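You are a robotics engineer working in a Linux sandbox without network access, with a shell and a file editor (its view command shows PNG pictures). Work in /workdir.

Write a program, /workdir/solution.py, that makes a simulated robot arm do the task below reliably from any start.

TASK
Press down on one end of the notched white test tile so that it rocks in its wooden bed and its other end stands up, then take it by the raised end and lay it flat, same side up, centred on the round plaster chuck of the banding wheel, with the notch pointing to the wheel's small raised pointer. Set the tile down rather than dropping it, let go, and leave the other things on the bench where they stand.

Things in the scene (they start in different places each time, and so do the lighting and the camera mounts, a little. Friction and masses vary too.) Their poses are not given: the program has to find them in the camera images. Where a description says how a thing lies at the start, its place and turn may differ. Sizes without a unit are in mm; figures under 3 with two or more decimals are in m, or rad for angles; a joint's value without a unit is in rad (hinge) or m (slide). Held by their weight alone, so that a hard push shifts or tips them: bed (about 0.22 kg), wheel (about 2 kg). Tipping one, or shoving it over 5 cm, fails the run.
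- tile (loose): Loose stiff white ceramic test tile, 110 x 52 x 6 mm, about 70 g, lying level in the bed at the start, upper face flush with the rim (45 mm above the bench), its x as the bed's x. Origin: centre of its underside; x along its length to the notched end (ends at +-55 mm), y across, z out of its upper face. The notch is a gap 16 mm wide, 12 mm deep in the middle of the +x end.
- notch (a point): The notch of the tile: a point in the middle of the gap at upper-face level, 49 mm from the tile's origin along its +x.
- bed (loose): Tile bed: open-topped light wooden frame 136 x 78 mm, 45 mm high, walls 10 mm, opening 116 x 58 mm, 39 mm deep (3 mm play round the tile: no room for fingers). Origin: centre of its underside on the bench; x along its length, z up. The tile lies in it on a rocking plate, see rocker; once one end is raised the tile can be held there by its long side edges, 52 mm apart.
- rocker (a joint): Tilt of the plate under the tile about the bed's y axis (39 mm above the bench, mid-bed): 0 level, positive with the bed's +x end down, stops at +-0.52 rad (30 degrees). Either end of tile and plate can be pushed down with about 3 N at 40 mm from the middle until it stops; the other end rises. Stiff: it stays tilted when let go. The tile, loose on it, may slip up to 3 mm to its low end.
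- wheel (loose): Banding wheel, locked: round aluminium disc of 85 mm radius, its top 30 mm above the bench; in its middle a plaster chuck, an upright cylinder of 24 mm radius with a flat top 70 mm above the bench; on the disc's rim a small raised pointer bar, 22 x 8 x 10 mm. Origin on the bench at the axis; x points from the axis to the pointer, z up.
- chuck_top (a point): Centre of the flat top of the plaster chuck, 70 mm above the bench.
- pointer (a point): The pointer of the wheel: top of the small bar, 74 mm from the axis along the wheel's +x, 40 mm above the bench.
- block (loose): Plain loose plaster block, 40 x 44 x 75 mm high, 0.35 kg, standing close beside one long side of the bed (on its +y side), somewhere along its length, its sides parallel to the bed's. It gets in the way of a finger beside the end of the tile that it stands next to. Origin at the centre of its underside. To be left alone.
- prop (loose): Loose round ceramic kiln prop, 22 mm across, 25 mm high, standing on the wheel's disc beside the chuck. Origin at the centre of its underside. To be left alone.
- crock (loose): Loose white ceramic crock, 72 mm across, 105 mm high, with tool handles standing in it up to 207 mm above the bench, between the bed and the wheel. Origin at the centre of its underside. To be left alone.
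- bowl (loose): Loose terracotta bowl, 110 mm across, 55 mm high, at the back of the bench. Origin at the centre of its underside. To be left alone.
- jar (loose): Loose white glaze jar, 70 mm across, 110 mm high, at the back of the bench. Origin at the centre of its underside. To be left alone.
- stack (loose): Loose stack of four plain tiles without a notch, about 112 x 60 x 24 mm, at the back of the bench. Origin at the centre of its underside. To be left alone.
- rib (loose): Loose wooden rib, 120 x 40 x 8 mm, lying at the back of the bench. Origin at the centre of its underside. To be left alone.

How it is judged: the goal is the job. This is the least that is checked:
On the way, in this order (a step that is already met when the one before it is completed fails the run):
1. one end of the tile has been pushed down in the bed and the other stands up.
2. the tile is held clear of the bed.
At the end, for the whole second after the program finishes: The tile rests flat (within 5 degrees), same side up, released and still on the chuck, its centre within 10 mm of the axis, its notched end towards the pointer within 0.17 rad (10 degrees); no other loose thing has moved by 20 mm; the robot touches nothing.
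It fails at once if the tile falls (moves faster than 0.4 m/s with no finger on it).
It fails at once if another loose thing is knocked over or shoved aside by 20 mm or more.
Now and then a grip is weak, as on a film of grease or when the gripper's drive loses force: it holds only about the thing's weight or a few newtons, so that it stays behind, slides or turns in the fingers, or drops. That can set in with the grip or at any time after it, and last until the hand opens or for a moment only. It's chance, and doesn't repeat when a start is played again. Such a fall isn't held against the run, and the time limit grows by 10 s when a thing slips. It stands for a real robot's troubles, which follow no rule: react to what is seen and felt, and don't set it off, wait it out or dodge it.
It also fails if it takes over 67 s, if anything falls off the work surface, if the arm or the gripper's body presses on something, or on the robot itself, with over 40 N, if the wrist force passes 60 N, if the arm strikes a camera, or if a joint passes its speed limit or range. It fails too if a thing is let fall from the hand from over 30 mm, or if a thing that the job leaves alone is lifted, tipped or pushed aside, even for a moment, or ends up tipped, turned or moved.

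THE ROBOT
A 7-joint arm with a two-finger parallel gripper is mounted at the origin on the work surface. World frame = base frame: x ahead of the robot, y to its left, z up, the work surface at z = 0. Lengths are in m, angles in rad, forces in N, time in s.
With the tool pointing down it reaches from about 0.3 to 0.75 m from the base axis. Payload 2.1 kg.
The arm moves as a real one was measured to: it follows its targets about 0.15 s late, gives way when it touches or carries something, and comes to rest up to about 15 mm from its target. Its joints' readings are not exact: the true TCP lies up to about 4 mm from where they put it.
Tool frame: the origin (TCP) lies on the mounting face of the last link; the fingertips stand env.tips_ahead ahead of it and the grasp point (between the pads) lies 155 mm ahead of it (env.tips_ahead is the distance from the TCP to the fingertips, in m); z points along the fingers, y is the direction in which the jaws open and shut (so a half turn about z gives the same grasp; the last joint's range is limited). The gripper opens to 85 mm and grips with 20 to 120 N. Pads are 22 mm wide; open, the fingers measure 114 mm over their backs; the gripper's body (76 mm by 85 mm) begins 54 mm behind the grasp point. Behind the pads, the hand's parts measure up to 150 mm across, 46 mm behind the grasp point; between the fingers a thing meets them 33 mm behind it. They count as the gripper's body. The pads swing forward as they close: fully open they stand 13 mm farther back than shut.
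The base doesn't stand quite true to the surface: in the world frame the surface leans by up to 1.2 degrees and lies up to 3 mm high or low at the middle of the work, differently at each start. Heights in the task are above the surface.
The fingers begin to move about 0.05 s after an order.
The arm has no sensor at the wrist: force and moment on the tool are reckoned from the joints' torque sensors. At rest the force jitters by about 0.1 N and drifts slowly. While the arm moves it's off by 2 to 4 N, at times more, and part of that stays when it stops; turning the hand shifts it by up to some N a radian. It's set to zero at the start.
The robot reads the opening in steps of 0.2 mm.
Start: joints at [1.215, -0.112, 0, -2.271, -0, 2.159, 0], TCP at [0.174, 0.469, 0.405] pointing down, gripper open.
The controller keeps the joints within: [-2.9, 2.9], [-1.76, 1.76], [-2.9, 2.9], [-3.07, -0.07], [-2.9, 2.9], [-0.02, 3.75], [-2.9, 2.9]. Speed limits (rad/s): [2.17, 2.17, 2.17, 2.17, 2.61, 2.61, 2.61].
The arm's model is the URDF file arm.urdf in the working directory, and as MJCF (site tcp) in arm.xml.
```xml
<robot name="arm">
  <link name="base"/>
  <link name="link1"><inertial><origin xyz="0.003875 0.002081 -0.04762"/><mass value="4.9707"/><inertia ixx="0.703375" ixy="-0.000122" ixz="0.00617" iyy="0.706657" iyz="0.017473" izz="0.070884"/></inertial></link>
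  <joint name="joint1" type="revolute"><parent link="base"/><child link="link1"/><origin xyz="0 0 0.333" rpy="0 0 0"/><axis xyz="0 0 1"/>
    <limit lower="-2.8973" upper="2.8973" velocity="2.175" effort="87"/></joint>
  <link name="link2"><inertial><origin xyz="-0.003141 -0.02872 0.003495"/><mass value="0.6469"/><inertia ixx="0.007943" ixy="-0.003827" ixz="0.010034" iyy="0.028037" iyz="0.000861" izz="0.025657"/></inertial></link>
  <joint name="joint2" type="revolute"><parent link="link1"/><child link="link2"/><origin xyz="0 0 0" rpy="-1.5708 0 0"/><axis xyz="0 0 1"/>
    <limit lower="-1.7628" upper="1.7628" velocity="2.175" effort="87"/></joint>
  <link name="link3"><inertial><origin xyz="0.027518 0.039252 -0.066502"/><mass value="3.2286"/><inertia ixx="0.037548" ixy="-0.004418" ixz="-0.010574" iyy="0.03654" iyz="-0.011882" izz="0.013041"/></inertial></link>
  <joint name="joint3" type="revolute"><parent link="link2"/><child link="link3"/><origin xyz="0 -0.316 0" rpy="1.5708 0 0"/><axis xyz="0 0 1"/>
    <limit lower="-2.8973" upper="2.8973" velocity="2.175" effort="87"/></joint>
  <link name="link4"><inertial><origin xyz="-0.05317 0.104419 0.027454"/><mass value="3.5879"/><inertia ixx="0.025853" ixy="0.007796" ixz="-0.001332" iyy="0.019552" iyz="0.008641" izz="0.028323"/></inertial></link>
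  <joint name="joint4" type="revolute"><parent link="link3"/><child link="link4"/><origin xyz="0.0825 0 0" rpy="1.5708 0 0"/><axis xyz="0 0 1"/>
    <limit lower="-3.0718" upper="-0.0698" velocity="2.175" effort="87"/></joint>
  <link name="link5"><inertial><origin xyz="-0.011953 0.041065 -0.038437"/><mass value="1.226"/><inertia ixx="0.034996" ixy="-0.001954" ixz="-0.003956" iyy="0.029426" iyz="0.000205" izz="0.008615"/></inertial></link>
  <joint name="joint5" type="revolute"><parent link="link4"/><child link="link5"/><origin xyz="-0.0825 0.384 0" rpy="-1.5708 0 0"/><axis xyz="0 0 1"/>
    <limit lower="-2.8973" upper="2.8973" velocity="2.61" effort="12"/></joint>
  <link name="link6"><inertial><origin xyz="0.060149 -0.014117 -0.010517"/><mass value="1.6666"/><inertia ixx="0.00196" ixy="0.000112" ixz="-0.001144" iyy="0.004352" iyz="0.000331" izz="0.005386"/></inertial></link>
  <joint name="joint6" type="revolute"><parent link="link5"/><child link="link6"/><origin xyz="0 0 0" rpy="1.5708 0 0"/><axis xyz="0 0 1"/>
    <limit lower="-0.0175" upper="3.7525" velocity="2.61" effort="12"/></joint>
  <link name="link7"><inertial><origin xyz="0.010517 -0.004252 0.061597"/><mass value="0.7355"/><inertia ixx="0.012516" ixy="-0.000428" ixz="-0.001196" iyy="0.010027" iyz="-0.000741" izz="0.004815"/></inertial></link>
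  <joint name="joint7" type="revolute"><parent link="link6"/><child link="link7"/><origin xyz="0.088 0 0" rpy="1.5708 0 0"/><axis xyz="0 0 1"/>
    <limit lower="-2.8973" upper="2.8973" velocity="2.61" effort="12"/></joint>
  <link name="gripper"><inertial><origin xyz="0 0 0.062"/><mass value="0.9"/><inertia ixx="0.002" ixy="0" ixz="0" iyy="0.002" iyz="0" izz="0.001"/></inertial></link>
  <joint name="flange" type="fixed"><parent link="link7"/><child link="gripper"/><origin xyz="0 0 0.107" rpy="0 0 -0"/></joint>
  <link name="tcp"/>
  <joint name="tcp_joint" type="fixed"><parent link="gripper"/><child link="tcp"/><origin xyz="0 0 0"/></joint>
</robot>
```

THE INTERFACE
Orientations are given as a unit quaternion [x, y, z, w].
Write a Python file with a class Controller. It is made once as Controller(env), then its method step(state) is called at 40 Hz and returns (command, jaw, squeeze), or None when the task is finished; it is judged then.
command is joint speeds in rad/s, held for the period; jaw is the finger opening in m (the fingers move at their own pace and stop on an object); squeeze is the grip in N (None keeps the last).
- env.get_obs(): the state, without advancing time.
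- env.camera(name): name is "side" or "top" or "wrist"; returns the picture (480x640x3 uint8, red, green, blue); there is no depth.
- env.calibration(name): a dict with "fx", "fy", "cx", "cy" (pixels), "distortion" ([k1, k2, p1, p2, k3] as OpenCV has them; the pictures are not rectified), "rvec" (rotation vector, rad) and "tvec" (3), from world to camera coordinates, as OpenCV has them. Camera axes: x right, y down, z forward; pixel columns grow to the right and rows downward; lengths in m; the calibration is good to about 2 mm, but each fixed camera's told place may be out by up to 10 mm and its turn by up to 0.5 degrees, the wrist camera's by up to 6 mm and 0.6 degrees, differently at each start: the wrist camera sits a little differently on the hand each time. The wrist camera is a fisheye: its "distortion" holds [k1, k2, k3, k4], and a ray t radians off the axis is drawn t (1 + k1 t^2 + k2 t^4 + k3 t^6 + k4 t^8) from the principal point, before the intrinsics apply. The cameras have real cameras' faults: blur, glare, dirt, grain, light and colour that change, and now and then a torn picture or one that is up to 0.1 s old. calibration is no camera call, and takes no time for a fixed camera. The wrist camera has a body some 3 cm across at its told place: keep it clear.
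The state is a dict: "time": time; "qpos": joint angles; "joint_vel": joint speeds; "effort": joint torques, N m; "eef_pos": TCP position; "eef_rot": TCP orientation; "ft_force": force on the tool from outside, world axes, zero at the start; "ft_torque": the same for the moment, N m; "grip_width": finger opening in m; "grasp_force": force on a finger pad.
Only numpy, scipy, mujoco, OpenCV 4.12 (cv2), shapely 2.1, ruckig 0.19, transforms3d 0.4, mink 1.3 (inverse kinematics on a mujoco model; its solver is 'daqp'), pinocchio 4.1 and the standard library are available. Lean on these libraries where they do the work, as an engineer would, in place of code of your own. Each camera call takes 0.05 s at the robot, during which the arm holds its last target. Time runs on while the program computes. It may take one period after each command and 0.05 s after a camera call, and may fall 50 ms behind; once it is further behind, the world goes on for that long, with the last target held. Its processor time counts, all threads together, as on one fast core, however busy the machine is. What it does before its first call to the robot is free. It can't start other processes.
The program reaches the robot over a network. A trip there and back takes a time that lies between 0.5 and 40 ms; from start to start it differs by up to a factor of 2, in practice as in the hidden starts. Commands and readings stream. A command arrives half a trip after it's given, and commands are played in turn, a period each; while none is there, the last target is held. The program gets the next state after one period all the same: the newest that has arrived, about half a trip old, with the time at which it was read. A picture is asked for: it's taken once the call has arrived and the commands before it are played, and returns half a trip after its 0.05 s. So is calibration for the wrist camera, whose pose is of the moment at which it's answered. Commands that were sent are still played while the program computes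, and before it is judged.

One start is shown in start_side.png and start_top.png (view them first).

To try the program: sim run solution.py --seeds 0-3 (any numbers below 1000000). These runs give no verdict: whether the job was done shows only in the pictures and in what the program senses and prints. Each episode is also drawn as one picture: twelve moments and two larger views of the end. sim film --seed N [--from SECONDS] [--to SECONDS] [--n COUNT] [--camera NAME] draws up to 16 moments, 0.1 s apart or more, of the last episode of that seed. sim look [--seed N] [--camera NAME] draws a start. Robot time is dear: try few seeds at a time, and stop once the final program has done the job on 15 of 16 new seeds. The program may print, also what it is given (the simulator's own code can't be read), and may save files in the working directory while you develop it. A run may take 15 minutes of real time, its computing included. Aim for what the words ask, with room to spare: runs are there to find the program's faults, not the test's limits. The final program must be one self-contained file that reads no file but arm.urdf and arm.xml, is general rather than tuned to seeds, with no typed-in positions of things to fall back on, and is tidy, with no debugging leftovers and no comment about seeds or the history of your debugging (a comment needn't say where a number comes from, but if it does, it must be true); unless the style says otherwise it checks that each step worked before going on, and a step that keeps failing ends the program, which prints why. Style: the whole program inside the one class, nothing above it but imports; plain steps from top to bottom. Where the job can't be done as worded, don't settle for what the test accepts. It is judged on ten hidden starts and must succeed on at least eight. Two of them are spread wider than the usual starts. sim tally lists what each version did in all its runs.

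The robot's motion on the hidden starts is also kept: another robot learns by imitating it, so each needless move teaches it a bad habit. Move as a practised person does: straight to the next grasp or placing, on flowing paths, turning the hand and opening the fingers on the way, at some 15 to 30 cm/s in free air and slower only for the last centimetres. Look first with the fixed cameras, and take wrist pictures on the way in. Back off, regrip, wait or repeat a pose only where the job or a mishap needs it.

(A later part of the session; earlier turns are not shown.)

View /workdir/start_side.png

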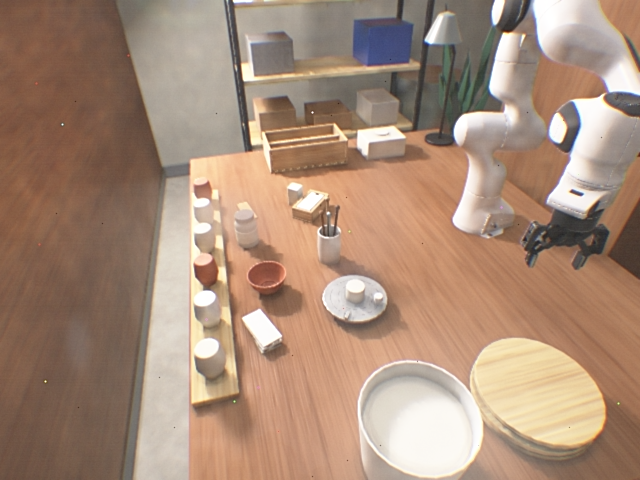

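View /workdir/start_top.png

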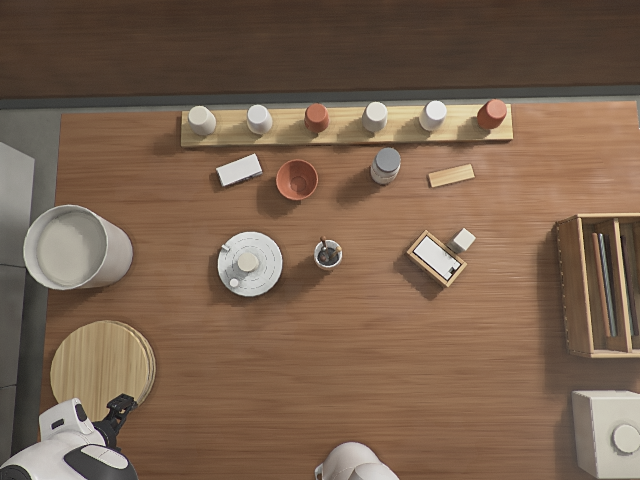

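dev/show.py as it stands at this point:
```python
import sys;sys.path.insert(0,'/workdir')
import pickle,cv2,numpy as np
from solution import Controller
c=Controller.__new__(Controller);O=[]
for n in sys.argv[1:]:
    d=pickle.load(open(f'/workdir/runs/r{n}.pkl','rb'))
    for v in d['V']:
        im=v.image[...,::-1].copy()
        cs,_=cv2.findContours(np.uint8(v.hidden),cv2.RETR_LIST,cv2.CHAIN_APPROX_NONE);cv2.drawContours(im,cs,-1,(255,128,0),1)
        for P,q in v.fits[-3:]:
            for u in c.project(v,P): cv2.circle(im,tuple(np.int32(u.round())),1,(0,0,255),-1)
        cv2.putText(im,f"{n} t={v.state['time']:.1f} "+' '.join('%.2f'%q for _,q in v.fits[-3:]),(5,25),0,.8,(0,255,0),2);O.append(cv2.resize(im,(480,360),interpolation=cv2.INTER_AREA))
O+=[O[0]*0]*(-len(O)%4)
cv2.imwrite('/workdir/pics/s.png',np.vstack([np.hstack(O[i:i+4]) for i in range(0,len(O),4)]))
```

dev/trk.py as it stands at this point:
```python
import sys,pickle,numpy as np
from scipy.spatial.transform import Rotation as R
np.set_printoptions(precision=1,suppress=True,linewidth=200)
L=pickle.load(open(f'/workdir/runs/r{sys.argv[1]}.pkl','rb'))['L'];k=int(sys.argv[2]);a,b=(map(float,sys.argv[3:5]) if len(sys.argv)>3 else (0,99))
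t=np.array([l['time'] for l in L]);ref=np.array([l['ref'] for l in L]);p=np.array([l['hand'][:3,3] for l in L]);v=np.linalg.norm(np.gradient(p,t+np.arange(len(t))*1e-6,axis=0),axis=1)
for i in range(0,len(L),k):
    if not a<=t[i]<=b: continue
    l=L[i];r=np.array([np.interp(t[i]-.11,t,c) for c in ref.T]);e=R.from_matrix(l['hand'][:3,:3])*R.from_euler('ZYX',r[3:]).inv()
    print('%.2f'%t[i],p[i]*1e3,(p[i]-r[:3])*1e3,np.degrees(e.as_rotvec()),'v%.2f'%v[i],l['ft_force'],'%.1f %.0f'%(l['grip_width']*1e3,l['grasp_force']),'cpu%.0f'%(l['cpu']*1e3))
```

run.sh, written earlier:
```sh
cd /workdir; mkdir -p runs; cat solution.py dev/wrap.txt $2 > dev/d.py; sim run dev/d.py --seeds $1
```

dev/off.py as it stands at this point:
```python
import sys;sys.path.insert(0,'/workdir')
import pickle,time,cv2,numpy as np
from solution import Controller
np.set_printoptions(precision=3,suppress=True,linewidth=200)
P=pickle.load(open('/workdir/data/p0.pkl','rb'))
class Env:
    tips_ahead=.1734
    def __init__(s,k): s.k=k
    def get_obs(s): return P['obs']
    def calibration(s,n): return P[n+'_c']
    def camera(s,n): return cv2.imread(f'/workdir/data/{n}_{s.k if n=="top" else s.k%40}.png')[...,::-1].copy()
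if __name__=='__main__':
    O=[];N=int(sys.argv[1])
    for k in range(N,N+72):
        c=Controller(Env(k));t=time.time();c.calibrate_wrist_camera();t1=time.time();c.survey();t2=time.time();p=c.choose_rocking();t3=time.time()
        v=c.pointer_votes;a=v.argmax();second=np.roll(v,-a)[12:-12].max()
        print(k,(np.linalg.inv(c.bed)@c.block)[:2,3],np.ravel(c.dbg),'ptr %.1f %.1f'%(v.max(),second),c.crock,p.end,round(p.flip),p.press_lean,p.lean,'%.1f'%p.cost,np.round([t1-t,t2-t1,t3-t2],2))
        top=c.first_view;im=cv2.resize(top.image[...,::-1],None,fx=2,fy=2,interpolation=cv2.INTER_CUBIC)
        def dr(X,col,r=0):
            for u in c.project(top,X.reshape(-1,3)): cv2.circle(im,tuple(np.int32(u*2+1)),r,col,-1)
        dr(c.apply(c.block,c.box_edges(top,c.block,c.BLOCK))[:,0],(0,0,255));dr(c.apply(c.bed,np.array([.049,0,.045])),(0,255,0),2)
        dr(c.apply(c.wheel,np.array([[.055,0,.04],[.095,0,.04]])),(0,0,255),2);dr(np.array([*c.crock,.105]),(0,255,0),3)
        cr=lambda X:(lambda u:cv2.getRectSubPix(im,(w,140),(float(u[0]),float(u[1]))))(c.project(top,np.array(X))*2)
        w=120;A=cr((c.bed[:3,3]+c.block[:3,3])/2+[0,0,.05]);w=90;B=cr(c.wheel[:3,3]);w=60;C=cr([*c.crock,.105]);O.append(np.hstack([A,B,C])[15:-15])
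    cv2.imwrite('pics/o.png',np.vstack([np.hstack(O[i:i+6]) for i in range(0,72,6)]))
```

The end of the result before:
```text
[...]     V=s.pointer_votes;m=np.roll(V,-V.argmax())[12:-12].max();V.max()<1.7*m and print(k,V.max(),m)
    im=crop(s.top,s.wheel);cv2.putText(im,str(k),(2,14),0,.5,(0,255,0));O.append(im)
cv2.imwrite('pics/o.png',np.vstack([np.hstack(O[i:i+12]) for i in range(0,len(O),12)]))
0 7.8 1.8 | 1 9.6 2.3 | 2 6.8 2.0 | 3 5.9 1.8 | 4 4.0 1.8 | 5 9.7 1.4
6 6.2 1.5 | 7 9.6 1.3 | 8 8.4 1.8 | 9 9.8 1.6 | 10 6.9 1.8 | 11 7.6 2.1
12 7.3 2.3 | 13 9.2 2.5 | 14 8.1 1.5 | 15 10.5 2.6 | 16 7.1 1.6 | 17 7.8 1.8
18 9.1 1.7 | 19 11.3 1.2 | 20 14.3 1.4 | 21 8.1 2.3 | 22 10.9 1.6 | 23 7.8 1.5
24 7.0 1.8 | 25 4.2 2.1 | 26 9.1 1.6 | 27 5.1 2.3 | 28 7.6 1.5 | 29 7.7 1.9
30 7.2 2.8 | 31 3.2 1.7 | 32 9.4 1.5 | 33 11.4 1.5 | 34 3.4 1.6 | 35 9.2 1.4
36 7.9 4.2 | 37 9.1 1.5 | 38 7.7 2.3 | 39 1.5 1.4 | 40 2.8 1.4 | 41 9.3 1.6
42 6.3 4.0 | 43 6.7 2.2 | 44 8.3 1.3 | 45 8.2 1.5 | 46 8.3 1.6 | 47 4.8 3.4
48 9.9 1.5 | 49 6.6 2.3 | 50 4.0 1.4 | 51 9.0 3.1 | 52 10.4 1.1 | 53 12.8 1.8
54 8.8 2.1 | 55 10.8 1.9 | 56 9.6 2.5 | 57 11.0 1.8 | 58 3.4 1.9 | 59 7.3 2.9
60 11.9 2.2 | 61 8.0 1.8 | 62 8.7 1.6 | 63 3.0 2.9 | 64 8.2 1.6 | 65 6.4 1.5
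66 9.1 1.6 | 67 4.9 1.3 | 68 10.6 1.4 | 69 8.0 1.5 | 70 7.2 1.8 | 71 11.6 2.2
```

```bash
cd /workdir && python dev/bench.py "[6,26,30,39,41,53,58,63,69]"; sh dev/run.sh 30,39,63; sim tally | tail -2
```

```text
6 T12.0 err max 10.8 low 3.9 crock 19 block 14 q7 2.18 q3 0.04 q4 -2.68 -1.52 vmax 0.67 turn 1.4 zmax 0.19 [0.01 0.1  0.31]
26 T12.6 err max 6.7 low 5.9 crock 19 block 4 q7 2.41 q3 0.04 q4 -2.56 -2.07 vmax 0.73 turn 5.9 zmax 0.19 [0.01 0.06 0.31]
30 T12.2 err max 6.1 low 4.5 crock 1 block 11 q7 1.48 q3 0.05 q4 -2.70 -2.27 vmax 0.39 turn 4.0 zmax 0.25 [0.01 0.08 0.31]
39 T13.0 err max 4.9 low 4.1 crock 9 block 17 q7 1.34 q3 0.07 q4 -2.38 -1.55 vmax 0.67 turn 2.7 zmax 0.31 [0.01 0.07 0.31]
41 T11.9 err max 7.8 low 5.9 crock 75 block 6 q7 1.77 q3 0.04 q4 -2.27 -1.11 vmax 0.39 turn 2.2 zmax 0.19 [0.01 0.01 0.28]
53 T13.5 err max 6.6 low 5.1 crock 2 block 12 q7 1.70 q3 0.08 q4 -2.79 -1.93 vmax 0.73 turn 3.1 zmax 0.21 [0.01 0.08 0.28]
58 T12.5 err max 7.7 low 4.5 crock 39 block 6 q7 2.02 q3 0.07 q4 -2.79 -1.74 vmax 0.54 turn 0.6 zmax 0.19 [0.01 0.03 0.32]
63 T13.1 err max 5.6 low 4.6 crock 47 block 11 q7 1.37 q3 0.05 q4 -2.72 -2.18 vmax 0.49 turn 2.6 zmax 0.19 [0.01 0.01 0.29]
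69 T11.2 err max 5.9 low 5.9 crock 15 block 10 q7 0.91 q3 0.03 q4 -2.53 -1.91 vmax 0.32 turn 2.1 zmax 0.28 [0.01 0.08 0.26]
seed 30: ran (13.82 s, 0.43 s of it while the program computed)
  peaks (forces smoothed over 0.04 s; joint_speed as a share of its limit): {'wrist_N': 19.95, 'joint_speed': 0.4}
  printed:
      ptr 220 5.9 4.0 -> 220.0
    bed [0.4466 0.1294 0.0047 0.5907 0.     0.    ] 0.9017857142857143
    bed [ 0.4437  0.1367 -0.0001  0.5868  0.      0.    ] 1.0
    bed [ 0.4418  0.1392 -0.0005  0.5818  0.      0.    ] 0.9333333333333333
    lying [-0.0048 -0.0006  0.0002  0.0077 -0.0024 -0.    ] 0.9821428571428571
    lying [-0.0008  0.0002 -0.0007  0.0039 -0.0003 -0.    ] 0.9464285714285714
    held [ 0.0003 -0.0006 -0.0019 -0.0016 -0.0317  0.0001] 0.9122807017543859 6.799674198545259 6.799674198545259 False
    held [ 0.0006 -0.0007 -0.0004  0.0025 -0.0217 -0.    ] 1.0 7.2345452308654785 7.2345452308654785 False
    held [ 0.0004 -0.0007 -0.0007  0.0008 -0.0097 -0.    ] 0.76 3.4500327110290527 3.4500327110290527 False
    wheel [ 0.4934 -0.0948 -0.0005 -2.4435  0.      0.    ] 1.0
      ptr 323 1.0 0.8 -> 220.0
    held [ 0.0001 -0.0007 -0.0005  0.003  -0.0126  0.    ] 0.7169811320754716 4.014793872833252 4.014793872833252 False
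    wheel [ 0.4948 -0.094  -0.0014 -2.4435  0.      0.    ] 1.0
      ptr 144 1.1 0.9 -> 220.0
    held [ 0.0002 -0.0007 -0.0002  0.0017 -0.0041 -0.    ] 0.6133333333333333 2.79557466506958 2.79557466506958 False
    wheel [ 0.4948 -0.0942 -0.0008 -2.4435  0.      0.    ] 0.9848484848484849
      ptr 144 1.2 1.0 -> 220.0
    wheel [ 0.495  -0.0941  0.0005 -2.4435  0.      0.    ] 0.9896907216494846
      ptr 219 7.9 1.2 -> 219.0
    final [0.0001 0.0001 0.0023 0.0209 0.     0.    ] 0.8910891089108911
    log 13
seed 39: ran (14.72 s, 0.45 s of it while the program computed)
  peaks (forces smoothed over 0.04 s; joint_speed as a share of its limit): {'wrist_N': 13.26, 'joint_speed': 0.67}
  printed:
      ptr 274 1.8 1.5 -> 274.0
    bed [ 0.6408 -0.1592  0.0045 -1.2292  0.      0.    ] 1.0
    bed [ 0.6413 -0.1581  0.0059 -1.2305  0.      0.    ] 0.9642857142857143
    bed [ 0.6419 -0.1574  0.0019 -1.2298  0.      0.    ] 1.0
    lying [-0.0037  0.0037  0.0001 -0.0019 -0.0016 -0.    ] 0.9545454545454546
    lying [-0.0069  0.0013 -0.0009 -0.0003 -0.0006  0.    ] 1.0
    held [ 0.     -0.0006 -0.0021 -0.0035 -0.0438  0.0002] 1.0 6.285061743951613 6.285061743951613 False
    held [ 0.0012 -0.0006 -0.001  -0.0019 -0.0338  0.0001] 0.9066666666666666 6.0629671158329135 6.0629671158329135 False
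    held [ 0.0013 -0.0007  0.0004  0.0004  0.0113 -0.    ] 0.8235294117647058 6.060514388545867 6.060514388545867 False
    held [-0.0007  0.     -0.0016  0.0011 -0.003  -0.    ] 0.6842105263157895 3.593132757371472 3.593132757371472 False
    wheel [ 0.5696  0.1616  0.0078 -1.501   0.      0.    ] 1.0
      ptr 223 1.3 1.2 -> 274.0
    held [-0.0004 -0.0001 -0.0015  0.0013  0.0023  0.    ] 0.6842105263157895 3.0900256249212448 3.0900256249212448 False
    wheel [ 0.5697  0.1622  0.0072 -1.501   0.      0.    ] 1.0
      ptr 225 1.2 1.0 -> 274.0
    held [-0.0004 -0.0002 -0.0011  0.0022 -0.0055  0.    ] 0.47368421052631576 1.670501445901805 1.5903977424867692 False
    wheel [ 0.5697  0.164   0.0039 -1.501   0.      0.    ] 1.0
      ptr 172 1.1 1.1 -> 274.0
    wheel [ 0.5692  0.1644  0.0035 -1.501   0.      0.    ] 0.9363636363636364
      ptr 173 0.7 0.7 -> 274.0
    final [ 0.0007  0.0006  0.0011 -0.0064  0.      0.    ] 0.7227722772277227
    log 14
seed 63: ran (15.43 s, 0.36 s of it while the program computed)
  peaks (forces smoothed over 0.04 s; joint_speed as a share of its limit): {'wrist_N': 13.16, 'joint_speed': 0.49}
  printed:
      ptr 284 2.6 2.1 -> 284.0
    bed [ 0.4627 -0.3007  0.005   0.0329  0.      0.    ] 0.9107142857142857
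    bed [ 0.4634 -0.3012  0.0067  0.0232  0.      0.    ] 0.9878048780487805
    bed [ 0.4637 -0.2997  0.007   0.021   0.      0.    ] 1.0
    lying [ 0.0016 -0.0002 -0.0008  0.0088  0.      0.    ] 0.7931034482758621
    lying [ 0.0005  0.0001 -0.0007  0.002  -0.0002  0.    ] 0.896551724137931
    held [-0.0004 -0.0001 -0.0014 -0.0024 -0.0312  0.0001] 0.9152542372881356 4.717915502087823 4.717915502087823 False
    held [ 0.0013 -0.0006 -0.0001 -0.0033  0.0158 -0.    ] 0.7105263157894737 5.261539936065674 5.261539936065674 False
    held [ 0.0009 -0.0007 -0.0055 -0.0002 -0.1181  0.    ] 0.9245283018867925 5.611761093139648 4.30926513671875 True
    held [-0.     -0.0006 -0.0002  0.0004  0.0055  0.    ] 0.9811320754716981 5.84951114654541 5.84951114654541 False
    held [ 0.0001 -0.0006 -0.0002  0.0009  0.0004 -0.    ] 1.0 5.534363746643066 5.534363746643066 False
    held [-0.     -0.0006  0.0008  0.0033 -0.0063  0.    ] 0.9605263157894737 5.7369890213012695 5.7369890213012695 False
    held [ 0.     -0.0007 -0.0003  0.      0.0024  0.    ] 1.0 6.89100456237793 6.89100456237793 False
    held [-0.0001 -0.0008 -0.0003  0.0015 -0.0074 -0.    ] 0.6415094339622641 4.384408473968506 4.384408473968506 False
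    wheel [ 0.4294  0.3095  0.0056 -1.3265  0.      0.    ] 0.8648648648648649
      ptr 67 0.8 0.6 -> 284.0
    held [-0.0001  0.     -0.0003  0.0014 -0.001   0.    ] 0.47435897435897434 3.6715128421783447 3.6715128421783447 False
    wheel [ 0.4344  0.3175  0.0063 -1.3265  0.      0.    ] 0.9193548387096774
      ptr 205 1.3 0.9 -> 284.0
    held [ 0.0009 -0.0005  0.0006  0.0019  0.0128  0.    ] 0.76 5.395505428314209 5.395505428314209 False
    wheel [ 0.4299  0.3101  0.0053 -1.3265  0.      0.    ] 0.9032258064516129
      ptr 205 1.2 1.0 -> 284.0
    wheel [ 0.4295  0.3101  0.0046 -1.3265  0.      0.    ] 0.9393939393939394
      ptr 284 11.1 0.8 -> 284.0
    final [-0.0009  0.0013  0.0017  0.0058  0.      0.    ] 0.7676767676767676
    log 15
seed 30 drawn, picture: /workdir/pics/film_18_30.png
seed 39 drawn, picture: /workdir/pics/film_18_39.png
seed 63 drawn, picture: /workdir/pics/film_18_63.png
3 run
version 8, dev/d.py: 3 runs, on seeds 30,39,63; peak wrist force 20 N, highest fall 0 mm, largest shift of a thing to be left alone 0 mm
The program as it stands hasn't run.
```

```bash
cd /workdir && python dev/show.py 13 14 15; python dev/trk.py 15 3 7 10.5
```

View /workdir/pics/s.png

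View /workdir/pics/film_18_39.png

View /workdir/pics/film_18_30.png

```text
7.00 [ 498.9 -299.3   74.2] [-0.5 -0.7 -1. ] [ 0.1  0.2 -0.1] v0.06 [-1.8  0.8 -0.7] 67.1 0 cpu0
7.08 [ 499.6 -298.6   70.6] [ 0.  -0.1 -0.3] [ 0.1  0.1 -0. ] v0.04 [-1.5  1.2 -0.6] 67.1 0 cpu0
7.15 [ 500.1 -298.1   67.7] [0.4 0.5 0.5] [0.1 0.1 0. ] v0.04 [-1.2  0.9 -0.5] 67.1 0 cpu0
7.22 [ 500.4 -297.8   65.1] [0.6 0.7 1. ] [0.1 0.  0. ] v0.04 [-1.5  0.8 -0. ] 67.1 0 cpu0
7.30 [ 500.3 -297.9   62.3] [0.5 0.6 1.1] [0.1 0.  0. ] v0.04 [-0.9  0.4 -0.1] 67.1 0 cpu1
7.38 [ 500.2 -298.    59.6] [0.4 0.5 0.6] [0.1 0.  0. ] v0.03 [-1.  -0.3 -1. ] 67.1 0 cpu0
7.45 [ 499.9 -298.1   58.1] [ 0.1  0.4 -0.1] [ 0.1  0.1 -0. ] v0.01 [-0.6  0.5 -0.6] 67.1 0 cpu0
7.53 [ 499.7 -298.3   58. ] [-0.1  0.2 -0.1] [ 0.1  0.1 -0. ] v0.00 [-0.5  0.2  0.1] 63.5 0 cpu0
7.60 [ 499.7 -298.4   58. ] [-0.1  0.1 -0.1] [ 0.1  0.1 -0. ] v0.00 [-0.1  1.1  0.1] 52.7 0 cpu0
7.67 [ 500.  -298.5   58.4] [0.1 0.  0.3] [ 0.1  0.  -0. ] v0.00 [-0.1 -0.   0.5] 50.4 47 cpu1
7.75 [ 500.  -298.5   58.4] [0.1 0.  0.3] [ 0.1  0.  -0. ] v0.00 [-0.1  0.   0.5] 50.4 47 cpu0
7.83 [ 500.  -298.5   58.5] [ 0.2  0.  -0.4] [ 0.1  0.  -0. ] v0.01 [-0.4  0.2 -0. ] 50.4 47 cpu1
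7.90 [ 500.5 -299.    60.1] [ 0.6 -0.5 -2. ] [-0.  -0.1 -0. ] v0.04 [-0.7  0.3 -2.8] 50.4 47 cpu1
7.97 [ 501.1 -299.6   64.9] [ 1.3 -1.1 -3.2] [-0.1 -0.2 -0. ] v0.09 [-0.6  0.1 -2. ] 50.4 47 cpu0
8.05 [ 501.5 -299.7   72.6] [ 1.6 -1.2 -3.3] [-0.1 -0.3  0. ] v0.12 [-0.6  0.3 -2.1] 50.4 47 cpu1
8.19 [ 501.3 -299.    93.2] [ 1.5 -0.5 -2.4] [-0.  -0.4  0.1] v0.17 [ 0.4 -1.2 -1.7] 50.4 47 cpu2
8.27 [ 500.9 -298.4  106.3] [ 1.1  0.1 -2. ] [ 0.  -0.4  0.2] v0.18 [-0.5 -1.1 -0.8] 50.4 47 cpu1
8.34 [ 500.5 -297.6  120.4] [ 0.7  0.7 -0.8] [ 0.  -0.3  0.2] v0.19 [-0.6 -1.2 -0. ] 50.4 47 cpu1
8.42 [ 500.1 -296.8  133.2] [0.7 0.4 1.4] [ 0.  -0.3  0.2] v0.15 [-1.1 -1.   1.5] 50.4 47 cpu0
8.49 [ 498.9 -294.2  142.5] [ 0.8 -0.3  1.9] [ 0.  -0.3  0.2] v0.12 [ 0.3 -2.4  0.9] 50.4 47 cpu0
8.63 [ 494.  -279.1  154.9] [ 1.7 -0.5  0.5] [ 0.  -0.2  0.4] v0.18 [-1.1 -0.7 -0.8] 50.4 47 cpu0
8.71 [ 490.3 -267.3  160.7] [ 2.7 -1.4  0.2] [-0.1 -0.4  0.9] v0.19 [-1.  -2.7 -0.7] 50.4 47 cpu1
8.78 [ 483.4 -251.7  164.6] [ 2.1 -2.2 -0.4] [-0.  -0.3  0.7] v0.27 [-0.6 -1.6 -1.4] 50.4 47 cpu2
8.86 [ 475.7 -231.9  166.9] [ 1.   0.  -0.7] [-0.  -0.1  0.4] v0.29 [-0.4 -0.8 -0.8] 50.4 47 cpu0
8.93 [ 468.4 -211.9  168.5] [ 0.4  2.1 -0.7] [-0.  -0.   0.3] v0.27 [-0.4 -0.1 -2.2] 50.4 46 cpu1
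9.01 [ 461.5 -193.4  169.6] [-0.2  2.6 -0.6] [-0.1 -0.   0.2] v0.26 [ 0.3 -0.7 -1.9] 50.3 51 cpu0
9.15 [ 449.9 -160.2  171.7] [-1.5  2.3 -0.1] [-0.1  0.  -0.2] v0.26 [-1.  -3.6 -0.7] 50.3 51 cpu0
9.22 [ 444.8 -142.5  172.9] [-3.8 10.   0.6] [-0.   0.5 -1.2] v0.19 [-1.9  2.4 -2. ] 50.3 51 cpu0
9.30 [ 444.  -135.   174.5] [-2.9 11.2  1.9] [-0.2  0.2 -0.9] v0.02 [-1.3  3.3 -1.5] 50.3 51 cpu0
9.38 [ 443.2 -138.8  174.8] [-3.5  6.7  2.2] [-0.2  0.1 -1.2] v0.09 [-0.9 -0.6 -1.2] 50.3 51 cpu0
9.52 [ 440.9 -146.5  174.4] [-5.9 -0.9  1.7] [-0.1  0.1 -1.8] v0.01 [-0.9 -2.  -2.3] 50.3 51 cpu0
9.59 [ 441.1 -146.2  174.5] [-5.6 -0.7  1.9] [-0.1  0.1 -1.7] v0.01 [-1.  -1.5 -2. ] 50.3 51 cpu1
9.67 [ 441.7 -145.5  174.8] [-5.  -0.5  2.1] [-0.1  0.  -1.5] v0.02 [-1.1 -1.7 -1.9] 50.3 51 cpu0
9.74 [ 442.7 -143.9  175.1] [-3.9 -1.   2.4] [-0.2 -0.1 -1. ] v0.04 [-1.3 -2.  -1.8] 50.3 51 cpu1
9.82 [ 444.1 -140.3  175.4] [-2.3 -1.7  2.4] [-0.4 -0.4 -0.3] v0.07 [-1.  -2.3 -1.8] 50.3 51 cpu0
9.89 [ 445.4 -133.6  175.6] [-0.7 -1.3  2.3] [-0.4 -0.6  0.1] v0.11 [-1.1 -1.5 -1.5] 50.3 51 cpu1
10.03 [ 446.1 -116.   176.4] [ 0.8 -0.1  2.3] [-0.2 -0.7  0.4] v0.15 [-1.1 -3.5 -1.7] 50.3 51 cpu0
10.11 [ 446.1 -105.3  177.1] [ 1.4 -0.6  2.3] [-0.3 -0.7  0.7] v0.14 [-1.1 -2.1  0.3] 50.3 51 cpu0
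10.18 [445.3 -93.1 177.6] [ 1.2 -1.9  2.1] [-0.2 -0.6  0.7] v0.19 [ 0.2 -2.5 -1.7] 50.3 51 cpu0
10.32 [443.3 -59.5 178.9] [ 0.8 -0.4  1.8] [-0.  -0.3  0.4] v0.28 [-1.4 -2.4  0.9] 50.3 51 cpu28
10.40 [442.7 -38.4 179.2] [1.1 2.1 1.2] [-0.  -0.1  0.2] v0.25 [-1.3 -1.  -1. ] 50.3 51 cpu0
10.47 [442.4 -20.7 179. ] [1.7 1.  0.2] [-0.2 -0.1  0.5] v0.24 [-1.7 -1.2 -2.4] 50.3 51 cpu0
```

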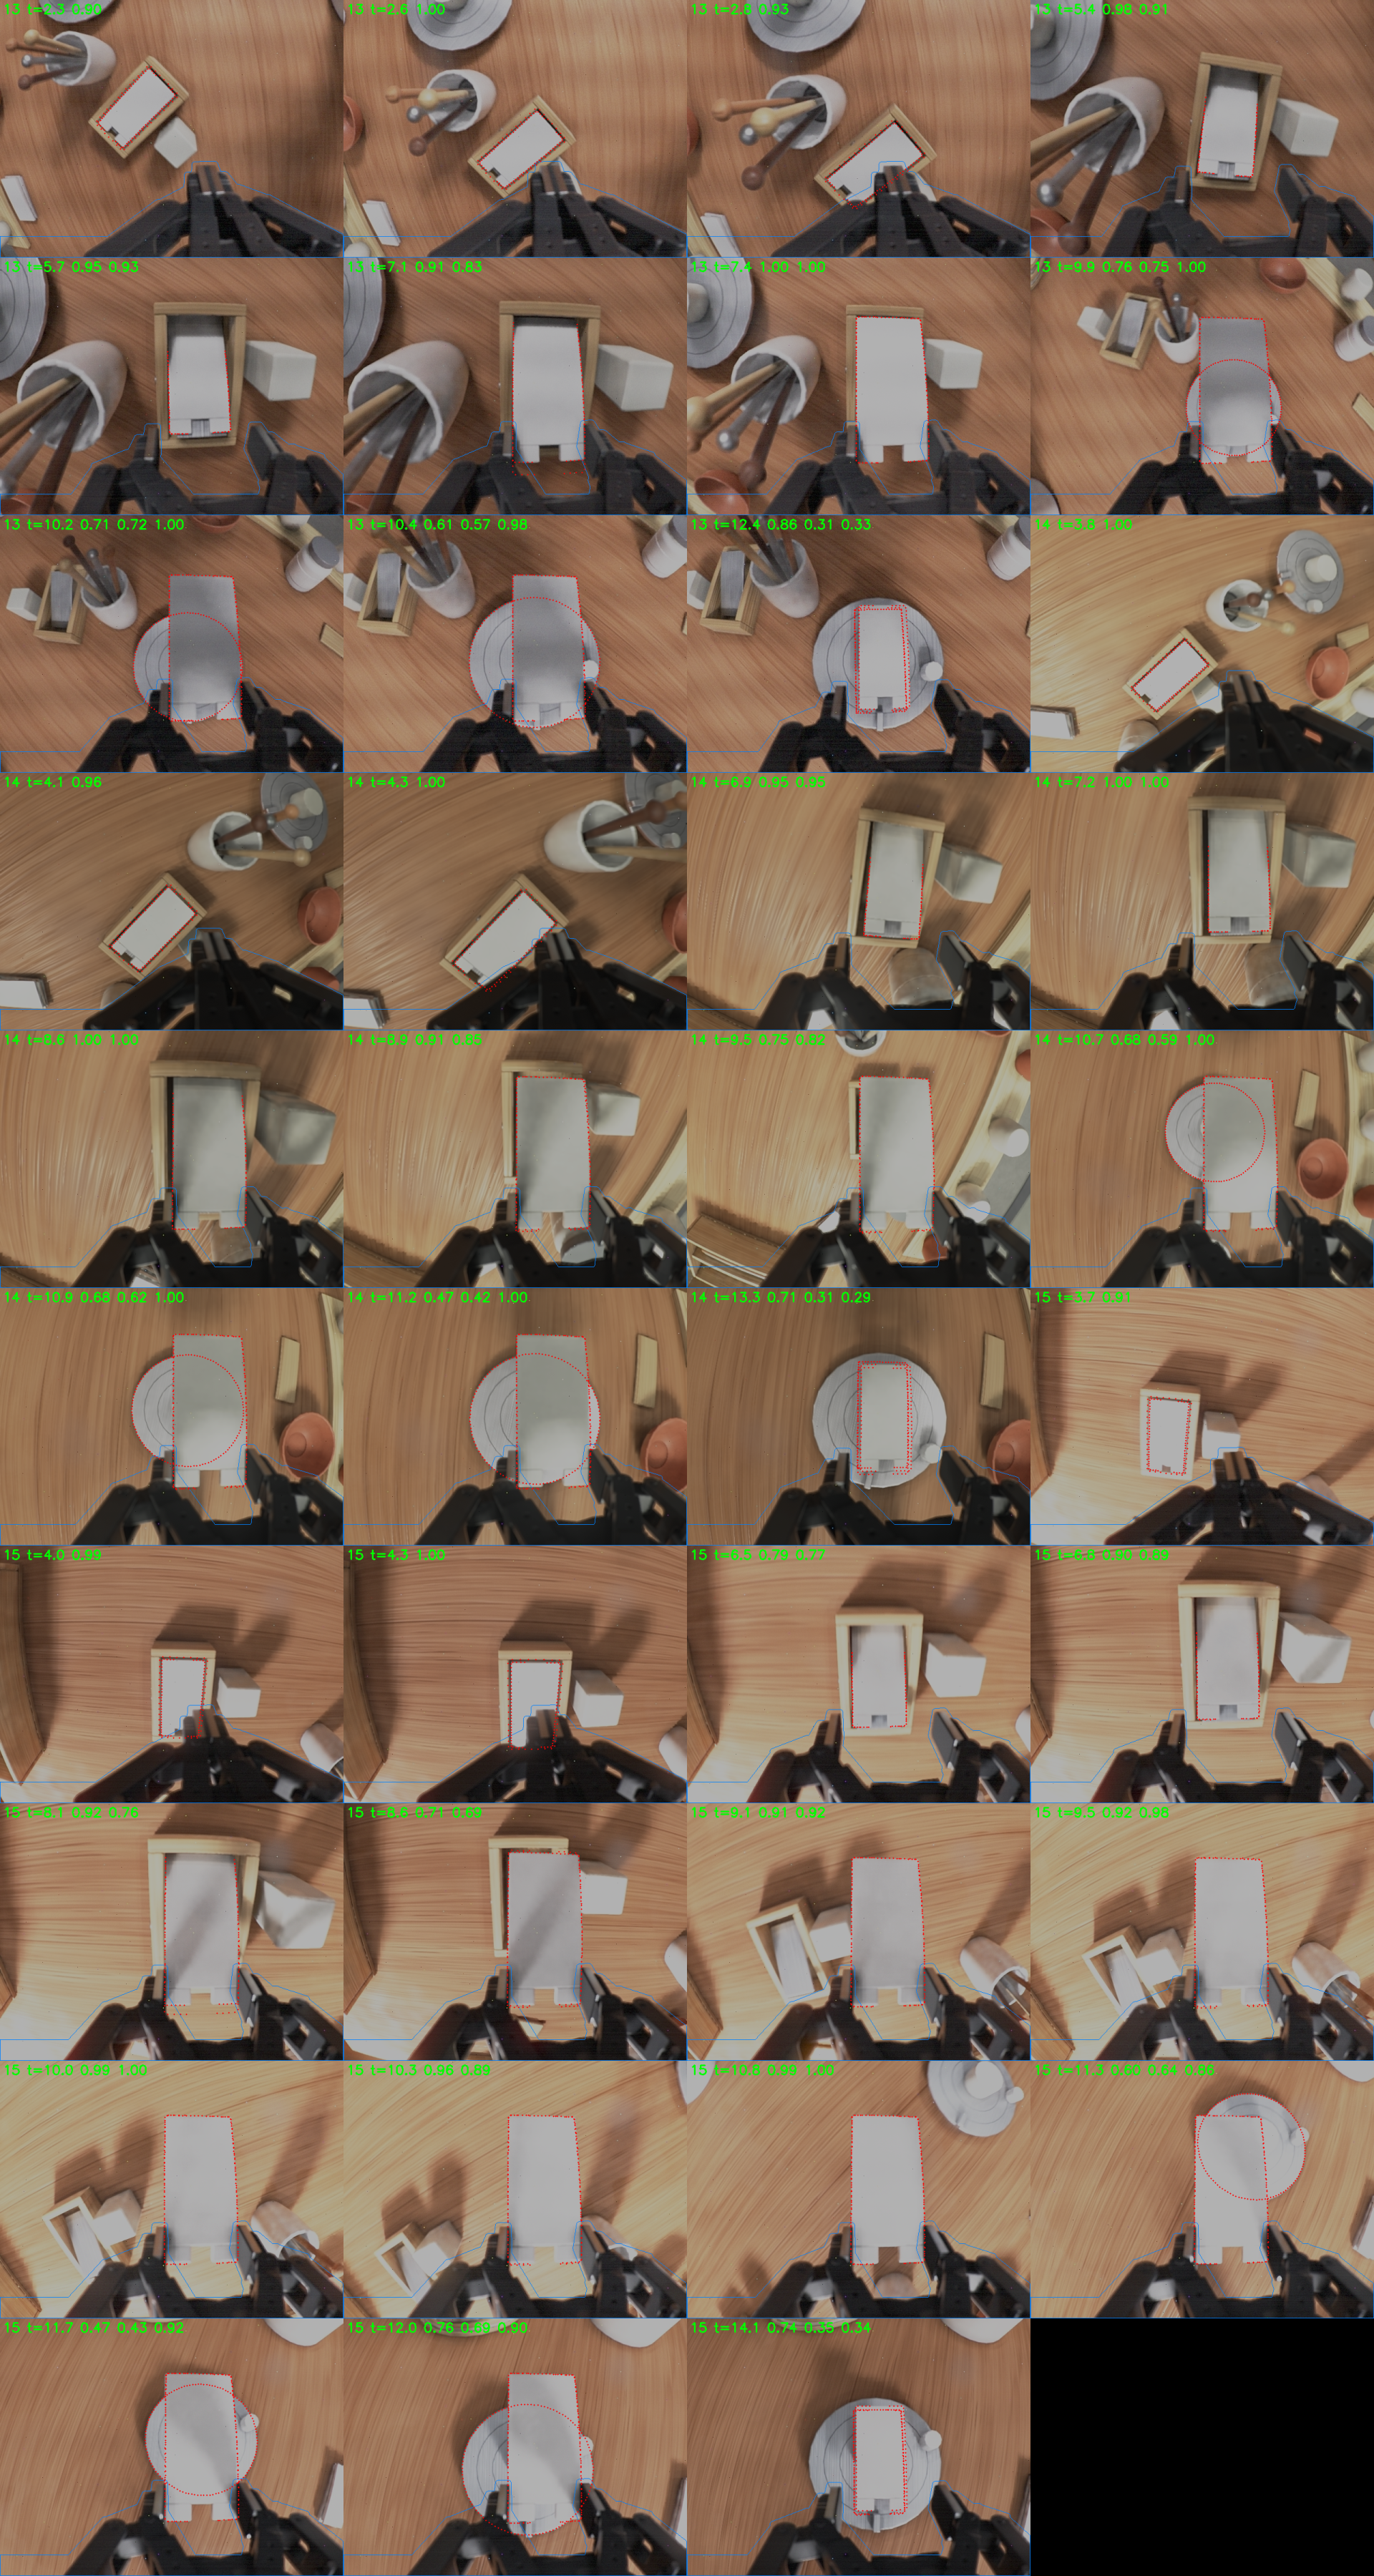

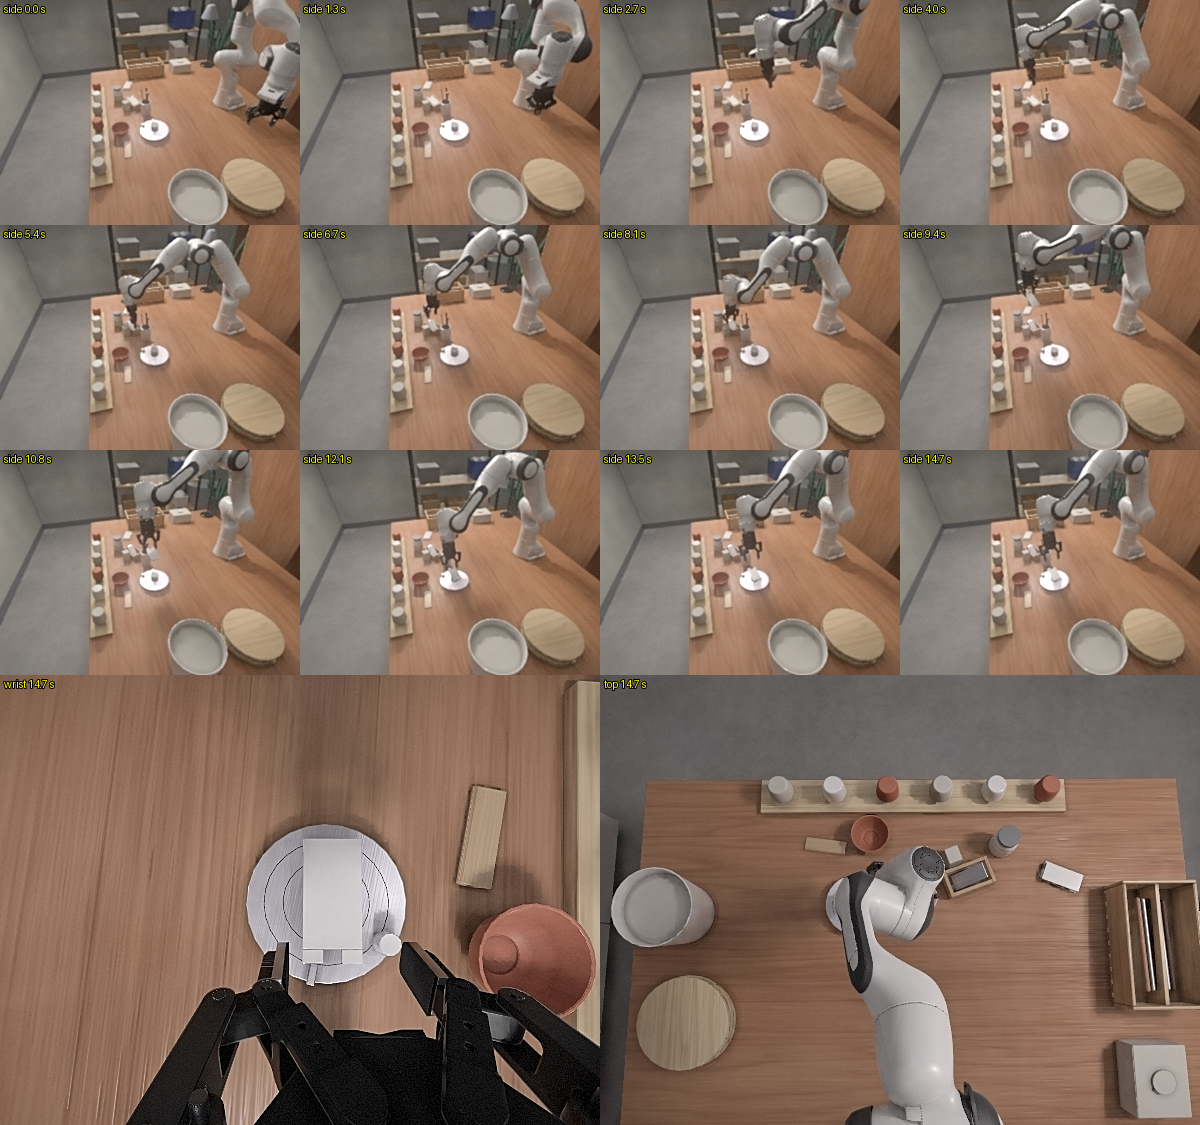

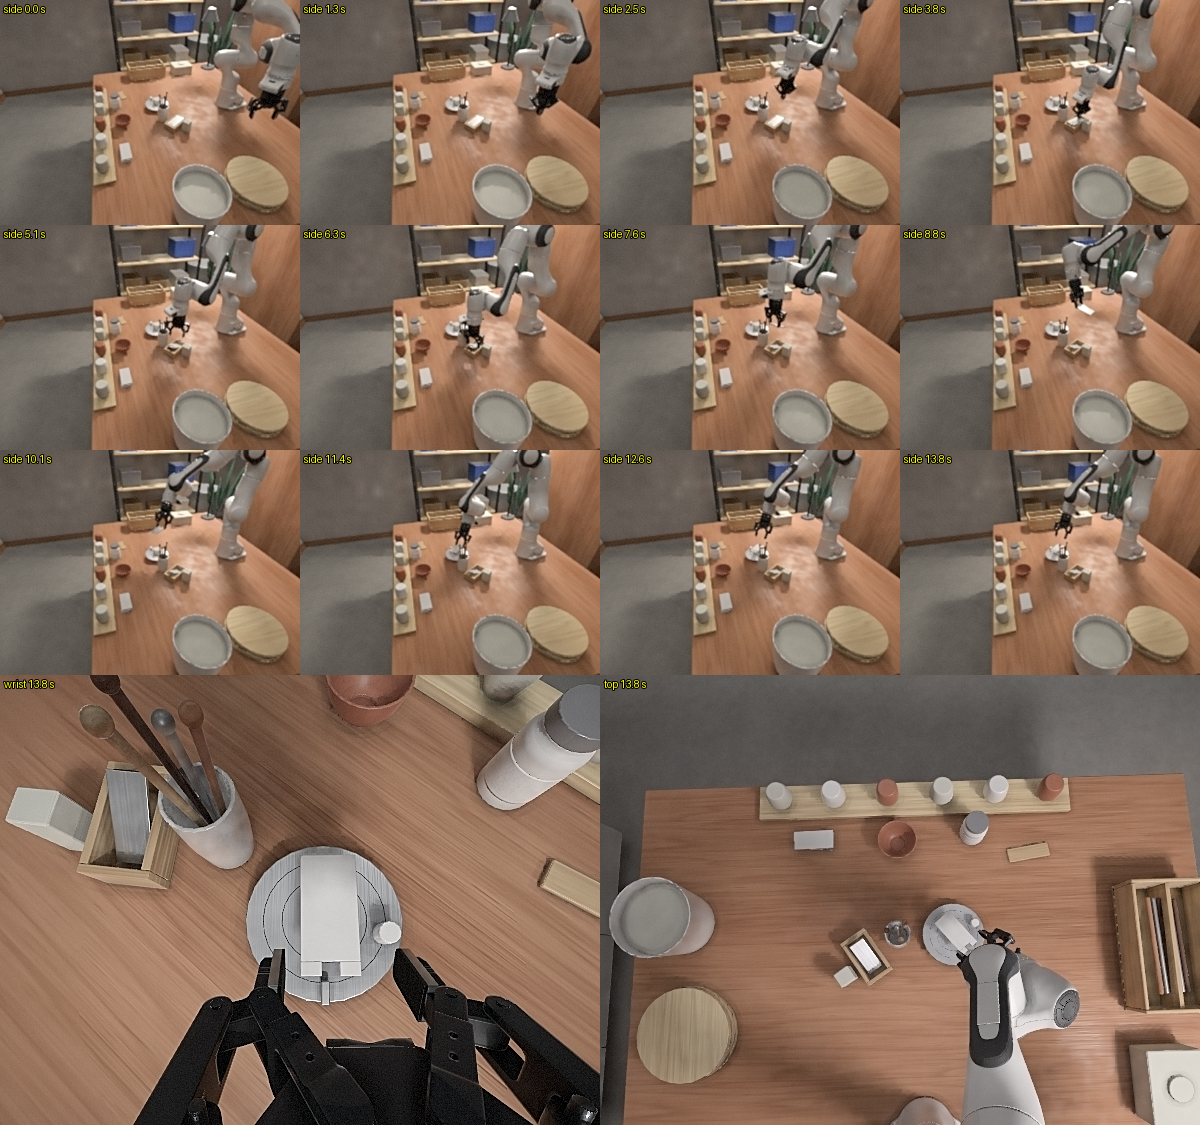

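```bash
cd /workdir && ls data | sed 's/_[0-9]*\.png//' | sort | uniq -c; python - <<'E'
import pickle,numpy as np
P=pickle.load(open('data/p0.pkl','rb'));print(P.keys())
from scipy.spatial.transform import Rotation as R
for n in('side','top'):
    c=P[n+'_c'];print(c,-R.from_rotvec(c['rvec']).inv().apply(c['tvec']))
E
sim look --seed 39 --camera side; sim look --help
```

```text
      1 e0.pkl
      1 e1.pkl
      1 p0.pkl
     72 top
     40 wrist
dict_keys(['top', 'top_c', 'side', 'side_c', 'wrist', 'wrist_c', 'obs', 'tips'])
{'fx': 392.58, 'fy': 392.03, 'cx': 317.79, 'cy': 239.69, 'distortion': array([-0.05533,  0.06123, -0.00026,  0.00124, -0.02078]), 'rvec': array([ 0.26991632,  2.70275402, -1.33687305]), 'tvec': array([ 0.5581828 , -0.03513211,  1.32361357])} [0.78807698 0.9310572  0.75948822]
{'fx': 461.82, 'fy': 461.82, 'cx': 319.5, 'cy': 239.5, 'distortion': array([-0.,  0.,  0.,  0.,  0.]), 'rvec': array([ 2.12923707, -2.15250656,  0.14847157]), 'tvec': array([0.04972341, 0.58705363, 1.12944942])} [0.41544664 0.03402259 1.20374703]
picture: /workdir/pics/look_116.png
usage: sim look [-h] [--seed SEED] [--camera CAMERA]

options:
  -h, --help       show this help message and exit
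  --seed SEED
  --camera CAMERA
```

View /workdir/pics/look_116.png

```bash
cd /workdir && for k in $(seq 0 71); do f=$(sim look --seed $k --camera side | sed 's/picture: //'); mv $f data/side_$k.png; done; ls data | wc -l
```

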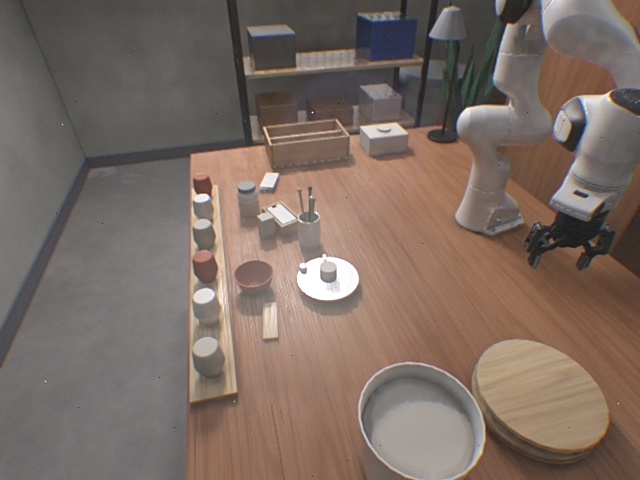

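```text
187
```

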